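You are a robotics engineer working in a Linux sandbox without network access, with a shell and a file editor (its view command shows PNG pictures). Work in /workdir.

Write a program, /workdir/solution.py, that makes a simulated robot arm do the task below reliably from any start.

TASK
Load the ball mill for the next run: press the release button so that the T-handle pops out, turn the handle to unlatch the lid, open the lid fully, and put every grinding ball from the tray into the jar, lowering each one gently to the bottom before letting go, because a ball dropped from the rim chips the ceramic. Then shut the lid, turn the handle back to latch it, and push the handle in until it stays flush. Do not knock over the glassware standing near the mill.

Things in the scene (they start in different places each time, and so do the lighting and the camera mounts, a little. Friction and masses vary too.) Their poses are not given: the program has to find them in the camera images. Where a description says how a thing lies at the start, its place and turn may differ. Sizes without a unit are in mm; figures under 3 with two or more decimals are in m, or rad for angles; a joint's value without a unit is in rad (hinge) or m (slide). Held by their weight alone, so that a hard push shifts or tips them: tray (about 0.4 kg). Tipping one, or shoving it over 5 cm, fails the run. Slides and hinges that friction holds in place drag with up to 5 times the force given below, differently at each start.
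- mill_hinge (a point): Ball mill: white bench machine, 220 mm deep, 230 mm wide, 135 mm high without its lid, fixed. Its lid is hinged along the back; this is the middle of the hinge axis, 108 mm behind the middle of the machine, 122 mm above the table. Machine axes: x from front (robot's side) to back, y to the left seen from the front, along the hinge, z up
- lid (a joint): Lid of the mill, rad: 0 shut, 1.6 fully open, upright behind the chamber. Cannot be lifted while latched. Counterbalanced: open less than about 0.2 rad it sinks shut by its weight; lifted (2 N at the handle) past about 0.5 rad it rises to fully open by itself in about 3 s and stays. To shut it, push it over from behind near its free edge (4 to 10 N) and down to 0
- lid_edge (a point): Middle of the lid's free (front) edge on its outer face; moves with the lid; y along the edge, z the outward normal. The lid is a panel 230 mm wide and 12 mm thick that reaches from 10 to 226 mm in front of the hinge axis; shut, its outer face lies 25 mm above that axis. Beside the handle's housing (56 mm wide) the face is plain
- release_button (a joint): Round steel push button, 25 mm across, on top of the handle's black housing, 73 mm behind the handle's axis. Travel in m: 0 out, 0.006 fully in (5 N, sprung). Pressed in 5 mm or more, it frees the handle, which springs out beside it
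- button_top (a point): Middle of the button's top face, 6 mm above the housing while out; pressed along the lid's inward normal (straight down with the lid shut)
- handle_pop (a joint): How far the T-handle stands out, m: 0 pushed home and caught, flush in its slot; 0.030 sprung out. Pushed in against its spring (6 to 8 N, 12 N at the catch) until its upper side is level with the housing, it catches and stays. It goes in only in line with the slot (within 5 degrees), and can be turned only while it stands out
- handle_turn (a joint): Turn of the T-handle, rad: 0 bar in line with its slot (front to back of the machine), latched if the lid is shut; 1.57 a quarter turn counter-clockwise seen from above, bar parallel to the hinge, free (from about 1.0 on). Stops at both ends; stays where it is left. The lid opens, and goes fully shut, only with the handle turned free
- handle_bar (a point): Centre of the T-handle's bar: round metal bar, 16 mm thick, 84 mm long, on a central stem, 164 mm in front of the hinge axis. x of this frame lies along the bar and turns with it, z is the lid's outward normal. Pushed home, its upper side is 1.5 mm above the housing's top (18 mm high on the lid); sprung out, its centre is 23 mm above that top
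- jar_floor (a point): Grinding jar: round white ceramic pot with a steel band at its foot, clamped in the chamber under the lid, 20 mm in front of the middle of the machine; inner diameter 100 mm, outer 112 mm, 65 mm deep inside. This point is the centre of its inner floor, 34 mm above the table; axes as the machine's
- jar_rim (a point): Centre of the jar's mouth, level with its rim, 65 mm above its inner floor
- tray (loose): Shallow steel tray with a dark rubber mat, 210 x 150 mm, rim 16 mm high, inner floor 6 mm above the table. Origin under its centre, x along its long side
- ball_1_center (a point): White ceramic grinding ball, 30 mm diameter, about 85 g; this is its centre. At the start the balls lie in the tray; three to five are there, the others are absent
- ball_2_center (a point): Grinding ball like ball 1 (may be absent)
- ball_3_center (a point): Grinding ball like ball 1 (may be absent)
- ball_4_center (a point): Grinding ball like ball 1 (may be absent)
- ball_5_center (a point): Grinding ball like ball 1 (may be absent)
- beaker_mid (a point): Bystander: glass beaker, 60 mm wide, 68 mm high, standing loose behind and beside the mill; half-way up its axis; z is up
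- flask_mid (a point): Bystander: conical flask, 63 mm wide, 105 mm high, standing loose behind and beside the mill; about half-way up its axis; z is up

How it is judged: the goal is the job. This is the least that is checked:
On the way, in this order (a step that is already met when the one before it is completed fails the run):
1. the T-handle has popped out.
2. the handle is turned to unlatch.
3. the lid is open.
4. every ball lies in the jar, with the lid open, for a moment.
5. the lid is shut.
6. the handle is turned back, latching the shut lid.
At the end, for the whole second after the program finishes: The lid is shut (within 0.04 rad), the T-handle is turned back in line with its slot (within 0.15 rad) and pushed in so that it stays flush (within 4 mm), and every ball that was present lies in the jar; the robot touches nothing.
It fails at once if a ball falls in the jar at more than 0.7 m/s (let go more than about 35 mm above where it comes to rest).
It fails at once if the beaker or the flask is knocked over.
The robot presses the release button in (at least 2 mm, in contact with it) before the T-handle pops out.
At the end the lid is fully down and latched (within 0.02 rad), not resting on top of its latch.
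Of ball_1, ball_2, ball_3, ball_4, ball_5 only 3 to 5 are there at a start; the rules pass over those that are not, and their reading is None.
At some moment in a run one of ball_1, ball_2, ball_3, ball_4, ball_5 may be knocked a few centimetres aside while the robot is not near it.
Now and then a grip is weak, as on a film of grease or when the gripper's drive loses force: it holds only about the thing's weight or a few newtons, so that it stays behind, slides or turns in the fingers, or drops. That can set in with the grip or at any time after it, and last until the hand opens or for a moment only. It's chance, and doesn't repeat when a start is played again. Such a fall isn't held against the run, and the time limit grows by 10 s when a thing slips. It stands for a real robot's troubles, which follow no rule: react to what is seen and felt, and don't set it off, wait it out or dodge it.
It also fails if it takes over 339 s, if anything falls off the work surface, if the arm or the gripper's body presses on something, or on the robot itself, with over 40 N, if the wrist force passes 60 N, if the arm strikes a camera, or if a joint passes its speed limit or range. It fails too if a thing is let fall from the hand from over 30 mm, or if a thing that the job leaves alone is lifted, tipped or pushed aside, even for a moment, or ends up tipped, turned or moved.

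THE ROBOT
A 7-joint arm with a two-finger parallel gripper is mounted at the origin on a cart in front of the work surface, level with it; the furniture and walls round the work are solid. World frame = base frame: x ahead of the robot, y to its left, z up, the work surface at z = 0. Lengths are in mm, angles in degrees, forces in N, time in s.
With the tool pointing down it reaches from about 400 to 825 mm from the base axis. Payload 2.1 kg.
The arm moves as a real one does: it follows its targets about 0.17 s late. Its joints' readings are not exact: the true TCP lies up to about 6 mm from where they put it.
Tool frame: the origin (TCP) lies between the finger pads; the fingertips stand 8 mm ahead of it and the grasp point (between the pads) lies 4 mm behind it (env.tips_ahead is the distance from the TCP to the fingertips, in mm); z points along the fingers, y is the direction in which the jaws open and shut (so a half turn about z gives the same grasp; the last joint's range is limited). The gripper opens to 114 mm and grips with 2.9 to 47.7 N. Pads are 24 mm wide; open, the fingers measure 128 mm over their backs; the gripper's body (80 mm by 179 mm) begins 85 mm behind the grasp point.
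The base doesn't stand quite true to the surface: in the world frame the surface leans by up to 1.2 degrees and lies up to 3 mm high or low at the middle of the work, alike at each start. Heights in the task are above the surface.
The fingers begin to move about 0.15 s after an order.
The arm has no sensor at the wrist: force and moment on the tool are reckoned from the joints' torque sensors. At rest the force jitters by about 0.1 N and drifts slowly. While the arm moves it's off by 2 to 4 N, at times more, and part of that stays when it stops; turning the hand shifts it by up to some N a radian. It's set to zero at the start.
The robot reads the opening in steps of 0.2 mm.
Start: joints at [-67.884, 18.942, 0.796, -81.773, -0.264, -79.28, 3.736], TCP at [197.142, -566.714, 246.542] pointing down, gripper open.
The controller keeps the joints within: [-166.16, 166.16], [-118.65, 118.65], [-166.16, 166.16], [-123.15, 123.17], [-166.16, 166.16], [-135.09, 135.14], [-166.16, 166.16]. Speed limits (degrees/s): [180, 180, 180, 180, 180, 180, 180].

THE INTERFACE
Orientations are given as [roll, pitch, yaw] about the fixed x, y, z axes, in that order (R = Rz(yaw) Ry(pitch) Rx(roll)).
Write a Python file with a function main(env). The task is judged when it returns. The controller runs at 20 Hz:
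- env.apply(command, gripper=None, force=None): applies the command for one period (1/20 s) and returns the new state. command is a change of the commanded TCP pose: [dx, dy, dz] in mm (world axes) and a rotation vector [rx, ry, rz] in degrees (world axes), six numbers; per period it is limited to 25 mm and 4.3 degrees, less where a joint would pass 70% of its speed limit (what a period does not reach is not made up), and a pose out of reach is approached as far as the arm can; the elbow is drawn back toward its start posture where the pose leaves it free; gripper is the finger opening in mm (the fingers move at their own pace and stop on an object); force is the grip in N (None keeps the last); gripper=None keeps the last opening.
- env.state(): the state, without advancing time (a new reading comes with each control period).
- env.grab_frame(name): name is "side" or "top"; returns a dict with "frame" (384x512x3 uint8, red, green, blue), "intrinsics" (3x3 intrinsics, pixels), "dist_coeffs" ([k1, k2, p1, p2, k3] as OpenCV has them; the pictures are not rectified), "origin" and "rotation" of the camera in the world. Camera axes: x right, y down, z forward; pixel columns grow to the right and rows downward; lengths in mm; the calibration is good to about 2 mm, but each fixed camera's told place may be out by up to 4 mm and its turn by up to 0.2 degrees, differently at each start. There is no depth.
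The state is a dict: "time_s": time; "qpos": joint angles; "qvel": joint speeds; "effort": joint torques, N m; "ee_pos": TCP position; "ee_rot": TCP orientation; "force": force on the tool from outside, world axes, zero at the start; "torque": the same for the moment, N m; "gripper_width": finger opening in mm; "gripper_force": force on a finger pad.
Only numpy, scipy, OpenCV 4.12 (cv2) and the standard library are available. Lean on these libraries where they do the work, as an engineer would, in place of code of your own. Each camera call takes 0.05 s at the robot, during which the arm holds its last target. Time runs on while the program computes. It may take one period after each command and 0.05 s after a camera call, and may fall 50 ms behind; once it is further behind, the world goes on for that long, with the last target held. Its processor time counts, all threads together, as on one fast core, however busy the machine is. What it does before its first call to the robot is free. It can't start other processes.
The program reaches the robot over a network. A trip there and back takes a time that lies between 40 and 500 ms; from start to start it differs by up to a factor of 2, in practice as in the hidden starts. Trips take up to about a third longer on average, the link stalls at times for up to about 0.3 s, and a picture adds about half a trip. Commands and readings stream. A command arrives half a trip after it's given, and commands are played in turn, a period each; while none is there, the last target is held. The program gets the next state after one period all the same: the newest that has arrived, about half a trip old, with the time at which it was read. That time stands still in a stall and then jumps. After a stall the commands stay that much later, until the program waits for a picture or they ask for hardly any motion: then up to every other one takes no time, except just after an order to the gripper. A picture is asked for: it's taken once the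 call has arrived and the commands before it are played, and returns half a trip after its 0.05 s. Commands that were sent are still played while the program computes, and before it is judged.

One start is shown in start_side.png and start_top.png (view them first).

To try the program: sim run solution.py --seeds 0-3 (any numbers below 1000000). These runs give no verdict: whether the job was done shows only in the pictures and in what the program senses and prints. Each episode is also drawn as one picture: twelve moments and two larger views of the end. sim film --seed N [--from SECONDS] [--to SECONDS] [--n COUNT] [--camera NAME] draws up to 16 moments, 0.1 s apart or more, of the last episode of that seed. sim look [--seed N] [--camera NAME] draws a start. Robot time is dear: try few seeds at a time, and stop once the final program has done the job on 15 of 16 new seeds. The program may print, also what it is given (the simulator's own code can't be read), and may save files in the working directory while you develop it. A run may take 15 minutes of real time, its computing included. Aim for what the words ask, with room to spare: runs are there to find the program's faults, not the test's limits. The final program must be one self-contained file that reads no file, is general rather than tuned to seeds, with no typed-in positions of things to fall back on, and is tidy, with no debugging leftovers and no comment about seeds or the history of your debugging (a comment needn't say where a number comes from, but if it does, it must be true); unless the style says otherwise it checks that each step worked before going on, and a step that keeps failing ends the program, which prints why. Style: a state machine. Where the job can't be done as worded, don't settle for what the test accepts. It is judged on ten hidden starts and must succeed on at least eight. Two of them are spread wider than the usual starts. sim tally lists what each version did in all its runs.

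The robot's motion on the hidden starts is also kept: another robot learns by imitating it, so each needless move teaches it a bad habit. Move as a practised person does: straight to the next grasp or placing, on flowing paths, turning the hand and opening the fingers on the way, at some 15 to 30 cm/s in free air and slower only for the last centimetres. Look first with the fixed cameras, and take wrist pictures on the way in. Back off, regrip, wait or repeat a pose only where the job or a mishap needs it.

View /workdir/start_side.png

View /workdir/start_top.png

```bash
cd /workdir; ls -la; sim --help; sim run --help; sim look --help; sim film --help; nproc; python3 -c "import cv2,scipy,numpy;print(cv2.__version__,scipy.__version__,numpy.__version__)"
```

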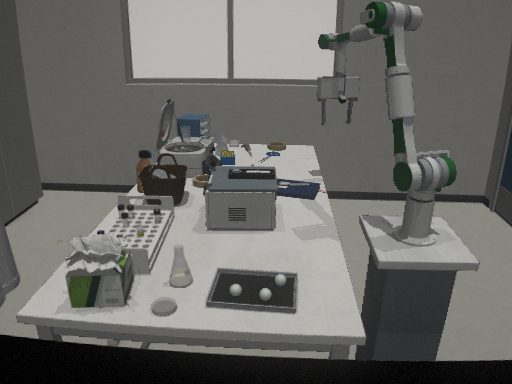

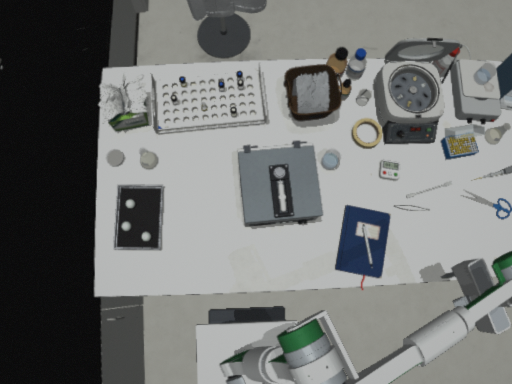

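```text
total 536
drwxr-xr-x  3 agent agent   4096 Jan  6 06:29 .
drwxr-xr-x 23 root  root    4096 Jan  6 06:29 ..
drwxr-xr-x  2 agent agent   4096 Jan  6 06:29 pics
-rw-r--r--  1 agent agent 276567 Jan  1  1970 start_side.png
-rw-r--r--  1 agent agent 255673 Jan  1  1970 start_top.png
usage: sim [-h] {run,look,film,tally} ...

positional arguments:
  {run,look,film,tally}

options:
  -h, --help            show this help message and exit
usage: sim run [-h] [--seeds SEEDS] [--film] program

positional arguments:
  program

options:
  -h, --help     show this help message and exit
  --seeds SEEDS
  --film
usage: sim look [-h] [--seed SEED] [--camera CAMERA]

options:
  -h, --help       show this help message and exit
  --seed SEED
  --camera CAMERA
usage: sim film [-h] [--seed SEED] [--from START] [--to STOP] [--n N]
                [--camera CAMERA]

options:
  -h, --help       show this help message and exit
  --seed SEED
  --from START
  --to STOP
  --n N
  --camera CAMERA
4
4.12.0 1.16.1 2.3.5
```

```bash
cd /workdir; for s in 0 1 2 3; do sim look --seed $s; done; ls -la . pics; sim tally; python3 -c "import matplotlib" ; python3 -c "import PIL"
```

```text
picture: /workdir/pics/look_1.png
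picture: /workdir/pics/look_2.png
picture: /workdir/pics/look_3.png
picture: /workdir/pics/look_4.png
.:
total 536
drwxr-xr-x  3 agent agent   4096 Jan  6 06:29 .
drwxr-xr-x 23 root  root    4096 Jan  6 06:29 ..
drwxr-xr-x  2 agent agent   4096 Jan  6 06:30 pics
-rw-r--r--  1 agent agent 276567 Jan  1  1970 start_side.png
-rw-r--r--  1 agent agent 255673 Jan  1  1970 start_top.png

pics:
total 1084
drwxr-xr-x 2 agent agent   4096 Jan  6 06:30 .
drwxr-xr-x 3 agent agent   4096 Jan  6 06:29 ..
-rw-r--r-- 1 agent agent 271973 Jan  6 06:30 look_1.png
-rw-r--r-- 1 agent agent 271529 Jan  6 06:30 look_2.png
-rw-r--r-- 1 agent agent 273098 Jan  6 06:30 look_3.png
-rw-r--r-- 1 agent agent 276602 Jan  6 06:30 look_4.png
no runs yet
Traceback (most recent call last):
  File "<string>", line 1, in <module>
    import matplotlib
ModuleNotFoundError: No module named 'matplotlib'
```

View /workdir/pics/look_1.png

View /workdir/pics/look_2.png

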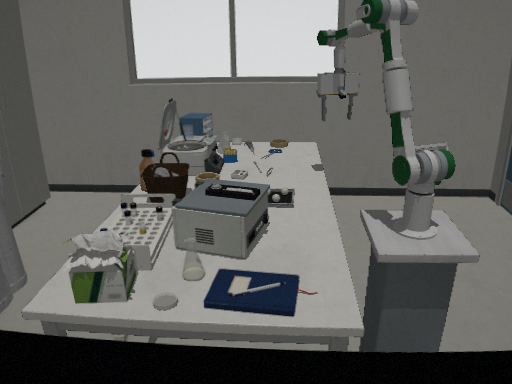

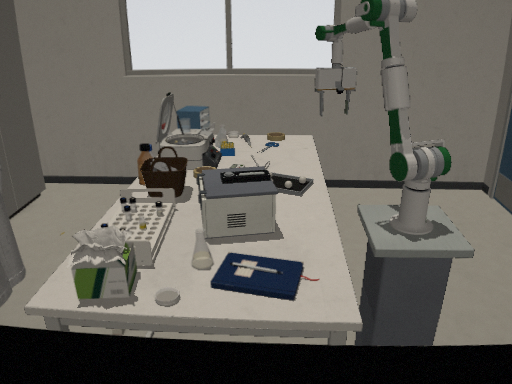

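```bash
cd /workdir; mkdir -p dev data; cat > dev/cap.py <<'E'
import pickle, time, os, numpy as np
def main(env):
    d={'s':env.state()}
    for n in ('top','side'):
        d[n]=env.grab_frame(n)
    d['top2']=env.grab_frame('top')
    d['s2']=env.state()
    k=len([f for f in os.listdir('/workdir/data') if f.startswith('cap')])
    fn='/workdir/data/cap_%d.pkl'%time.time_ns()
    pickle.dump(d,open(fn,'wb'))
    print(fn,d['s2']['time_s'], env.tips_ahead)
    if k==0:
        print(d['s'],[a for a in dir(env) if not a.startswith('_')])
        for n in ('top','side'): print({k:v for k,v in d[n].items() if k!='frame'})
E
time sim run dev/cap.py --seeds 0-11; ls data pics; sim tally
```

```text
seed 0: ran (2.42 s)
  peaks (forces smoothed over 0.04 s; joint_speed as a share of its limit): {'wrist_N': 0.01, 'joint_speed': 0.0}
  printed:
    /workdir/data/cap_1799217052175843376.pkl 1.0 8.0
seed 1: ran (2.37 s)
  peaks (forces smoothed over 0.04 s; joint_speed as a share of its limit): {'wrist_N': 0.01, 'joint_speed': 0.0}
  printed:
    /workdir/data/cap_1799217051942691559.pkl 0.9667 8.0
seed 2: ran (2.44 s)
  peaks (forces smoothed over 0.04 s; joint_speed as a share of its limit): {'wrist_N': 0.01, 'joint_speed': 0.0}
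  printed:
    /workdir/data/cap_1799217052058053832.pkl 1.025 8.0
seed 3: ran (2.1 s)
  peaks (forces smoothed over 0.04 s; joint_speed as a share of its limit): {'wrist_N': 0.01, 'joint_speed': 0.0}
  printed:
    /workdir/data/cap_1799217051831795720.pkl 0.725 8.0
    {'time_s': 0.0, 'qpos': array([-67.87302562,  18.94244332,   0.98801102, -82.01825483,
            -0.25799623, -79.27509077,   3.81290358]), 'qvel': array([ 0.02818748,  0.11332465, -0.04652717, -0.11304553, -0.0103329 ,
           -0.17175683, -0.00151858]), 'effort': array([  0.0660312 , -23.80217191,  -0.89813255,  10.07525632,
            -0.59356642,  -0.24526002,   0.02953617]), 'ee_pos': array([ 198.43904621, -564.62291405,  244.53009691]), 'ee_rot': array([-179.94822344,    0.23697472,  -70.70212728]), 'force': array([0., 0., 0.]), 'torque': array([-0.00170021, -0.00236359, -0.00361435]), 'gripper_force': 0.0, 'gripper_width': 113.62799999999999} ['Unreachable', 'apply', 'grab_frame', 'state', 'tips_ahead']
    {'intrinsics': array([[445.77856523,   0.        , 248.26469231],
           [  0.        , 445.77856523, 196.66211748],
           [  0.        ,   0.        ,   1.        ]]), 'dist_coeffs': array([-0.17041133,  0.        ,  0.        ,  0.        ,  0.        ]), 'origin': array([ 274.08367159,  -23.81523978, 1427.4666763 ]), 'rotation': array([-169.08729194,    0.74302361,  -90.70904351])}
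    {'intrinsics': array([[414.96439534,   0.        , 251.63947972],
           [  0.        , 414.96439534, 186.49537829],
           [  0.        ,   0.        ,   1.        ]]), 'dist_coeffs': array([-0.1164632,  0.       ,  0.       ,  0.       ,  0.       ]), 'origin': array([ 421.92088939, 1207.45067664,  619.99687785]), 'rotation': array([-112.46170621,   -1.53956403, -173.97763434])}
seed 4: ran (2.47 s)
  peaks (forces smoothed over 0.04 s; joint_speed as a share of its limit): {'wrist_N': 0.01, 'joint_speed': 0.0}
  printed:
    /workdir/data/cap_1799217058800067474.pkl 1.0583 8.0
seed 5: ran (2.22 s)
  peaks (forces smoothed over 0.04 s; joint_speed as a share of its limit): {'wrist_N': 0.01, 'joint_speed': 0.0}
  printed:
    /workdir/data/cap_1799217058702845724.pkl 0.8333 8.0
seed 6: ran (2.74 s)
  peaks (forces smoothed over 0.04 s; joint_speed as a share of its limit): {'wrist_N': 0.01, 'joint_speed': 0.0}
  printed:
    /workdir/data/cap_1799217059194629226.pkl 1.3083 8.0
seed 7: ran (2.56 s)
  peaks (forces smoothed over 0.04 s; joint_speed as a share of its limit): {'wrist_N': 0.01, 'joint_speed': 0.0}
  printed:
    /workdir/data/cap_1799217059436585799.pkl 1.1333 8.0
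seed 8: ran (2.35 s)
  peaks (forces smoothed over 0.04 s; joint_speed as a share of its limit): {'wrist_N': 0.01, 'joint_speed': 0.0}
  printed:
    /workdir/data/cap_1799217067607174373.pkl 0.95 8.0
seed 9: ran (2.51 s)
  peaks (forces smoothed over 0.04 s; joint_speed as a share of its limit): {'wrist_N': 0.01, 'joint_speed': 0.0}
  printed:
    /workdir/data/cap_1799217065271487453.pkl 1.1 8.0
seed 10: ran (2.66 s)
  peaks (forces smoothed over 0.04 s; joint_speed as a share of its limit): {'wrist_N': 0.01, 'joint_speed': 0.0}
  printed:
    /workdir/data/cap_1799217065277561237.pkl 1.2333 8.0
seed 11: ran (2.41 s)
  peaks (forces smoothed over 0.04 s; joint_speed as a share of its limit): {'wrist_N': 0.01, 'joint_speed': 0.0}
  printed:
    /workdir/data/cap_1799217066488126693.pkl 0.9833 8.0
12 run
data:
cap_1799217051831795720.pkl
cap_1799217051942691559.pkl
cap_1799217052058053832.pkl
cap_1799217052175843376.pkl
cap_1799217058702845724.pkl
cap_1799217058800067474.pkl
cap_1799217059194629226.pkl
cap_1799217059436585799.pkl
cap_1799217065271487453.pkl
cap_1799217065277561237.pkl
cap_1799217066488126693.pkl
cap_1799217067607174373.pkl

pics:
look_1.png
look_2.png
look_3.png
look_4.png
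version 1, dev/cap.py: 12 runs, on seeds 0-11; peak wrist force 0 N, highest fall 0 mm, largest shift of a thing to be left alone 0 mm
The program as it stands hasn't run.

real	0m20.793s
user	0m0.025s
sys	0m0.004s
```

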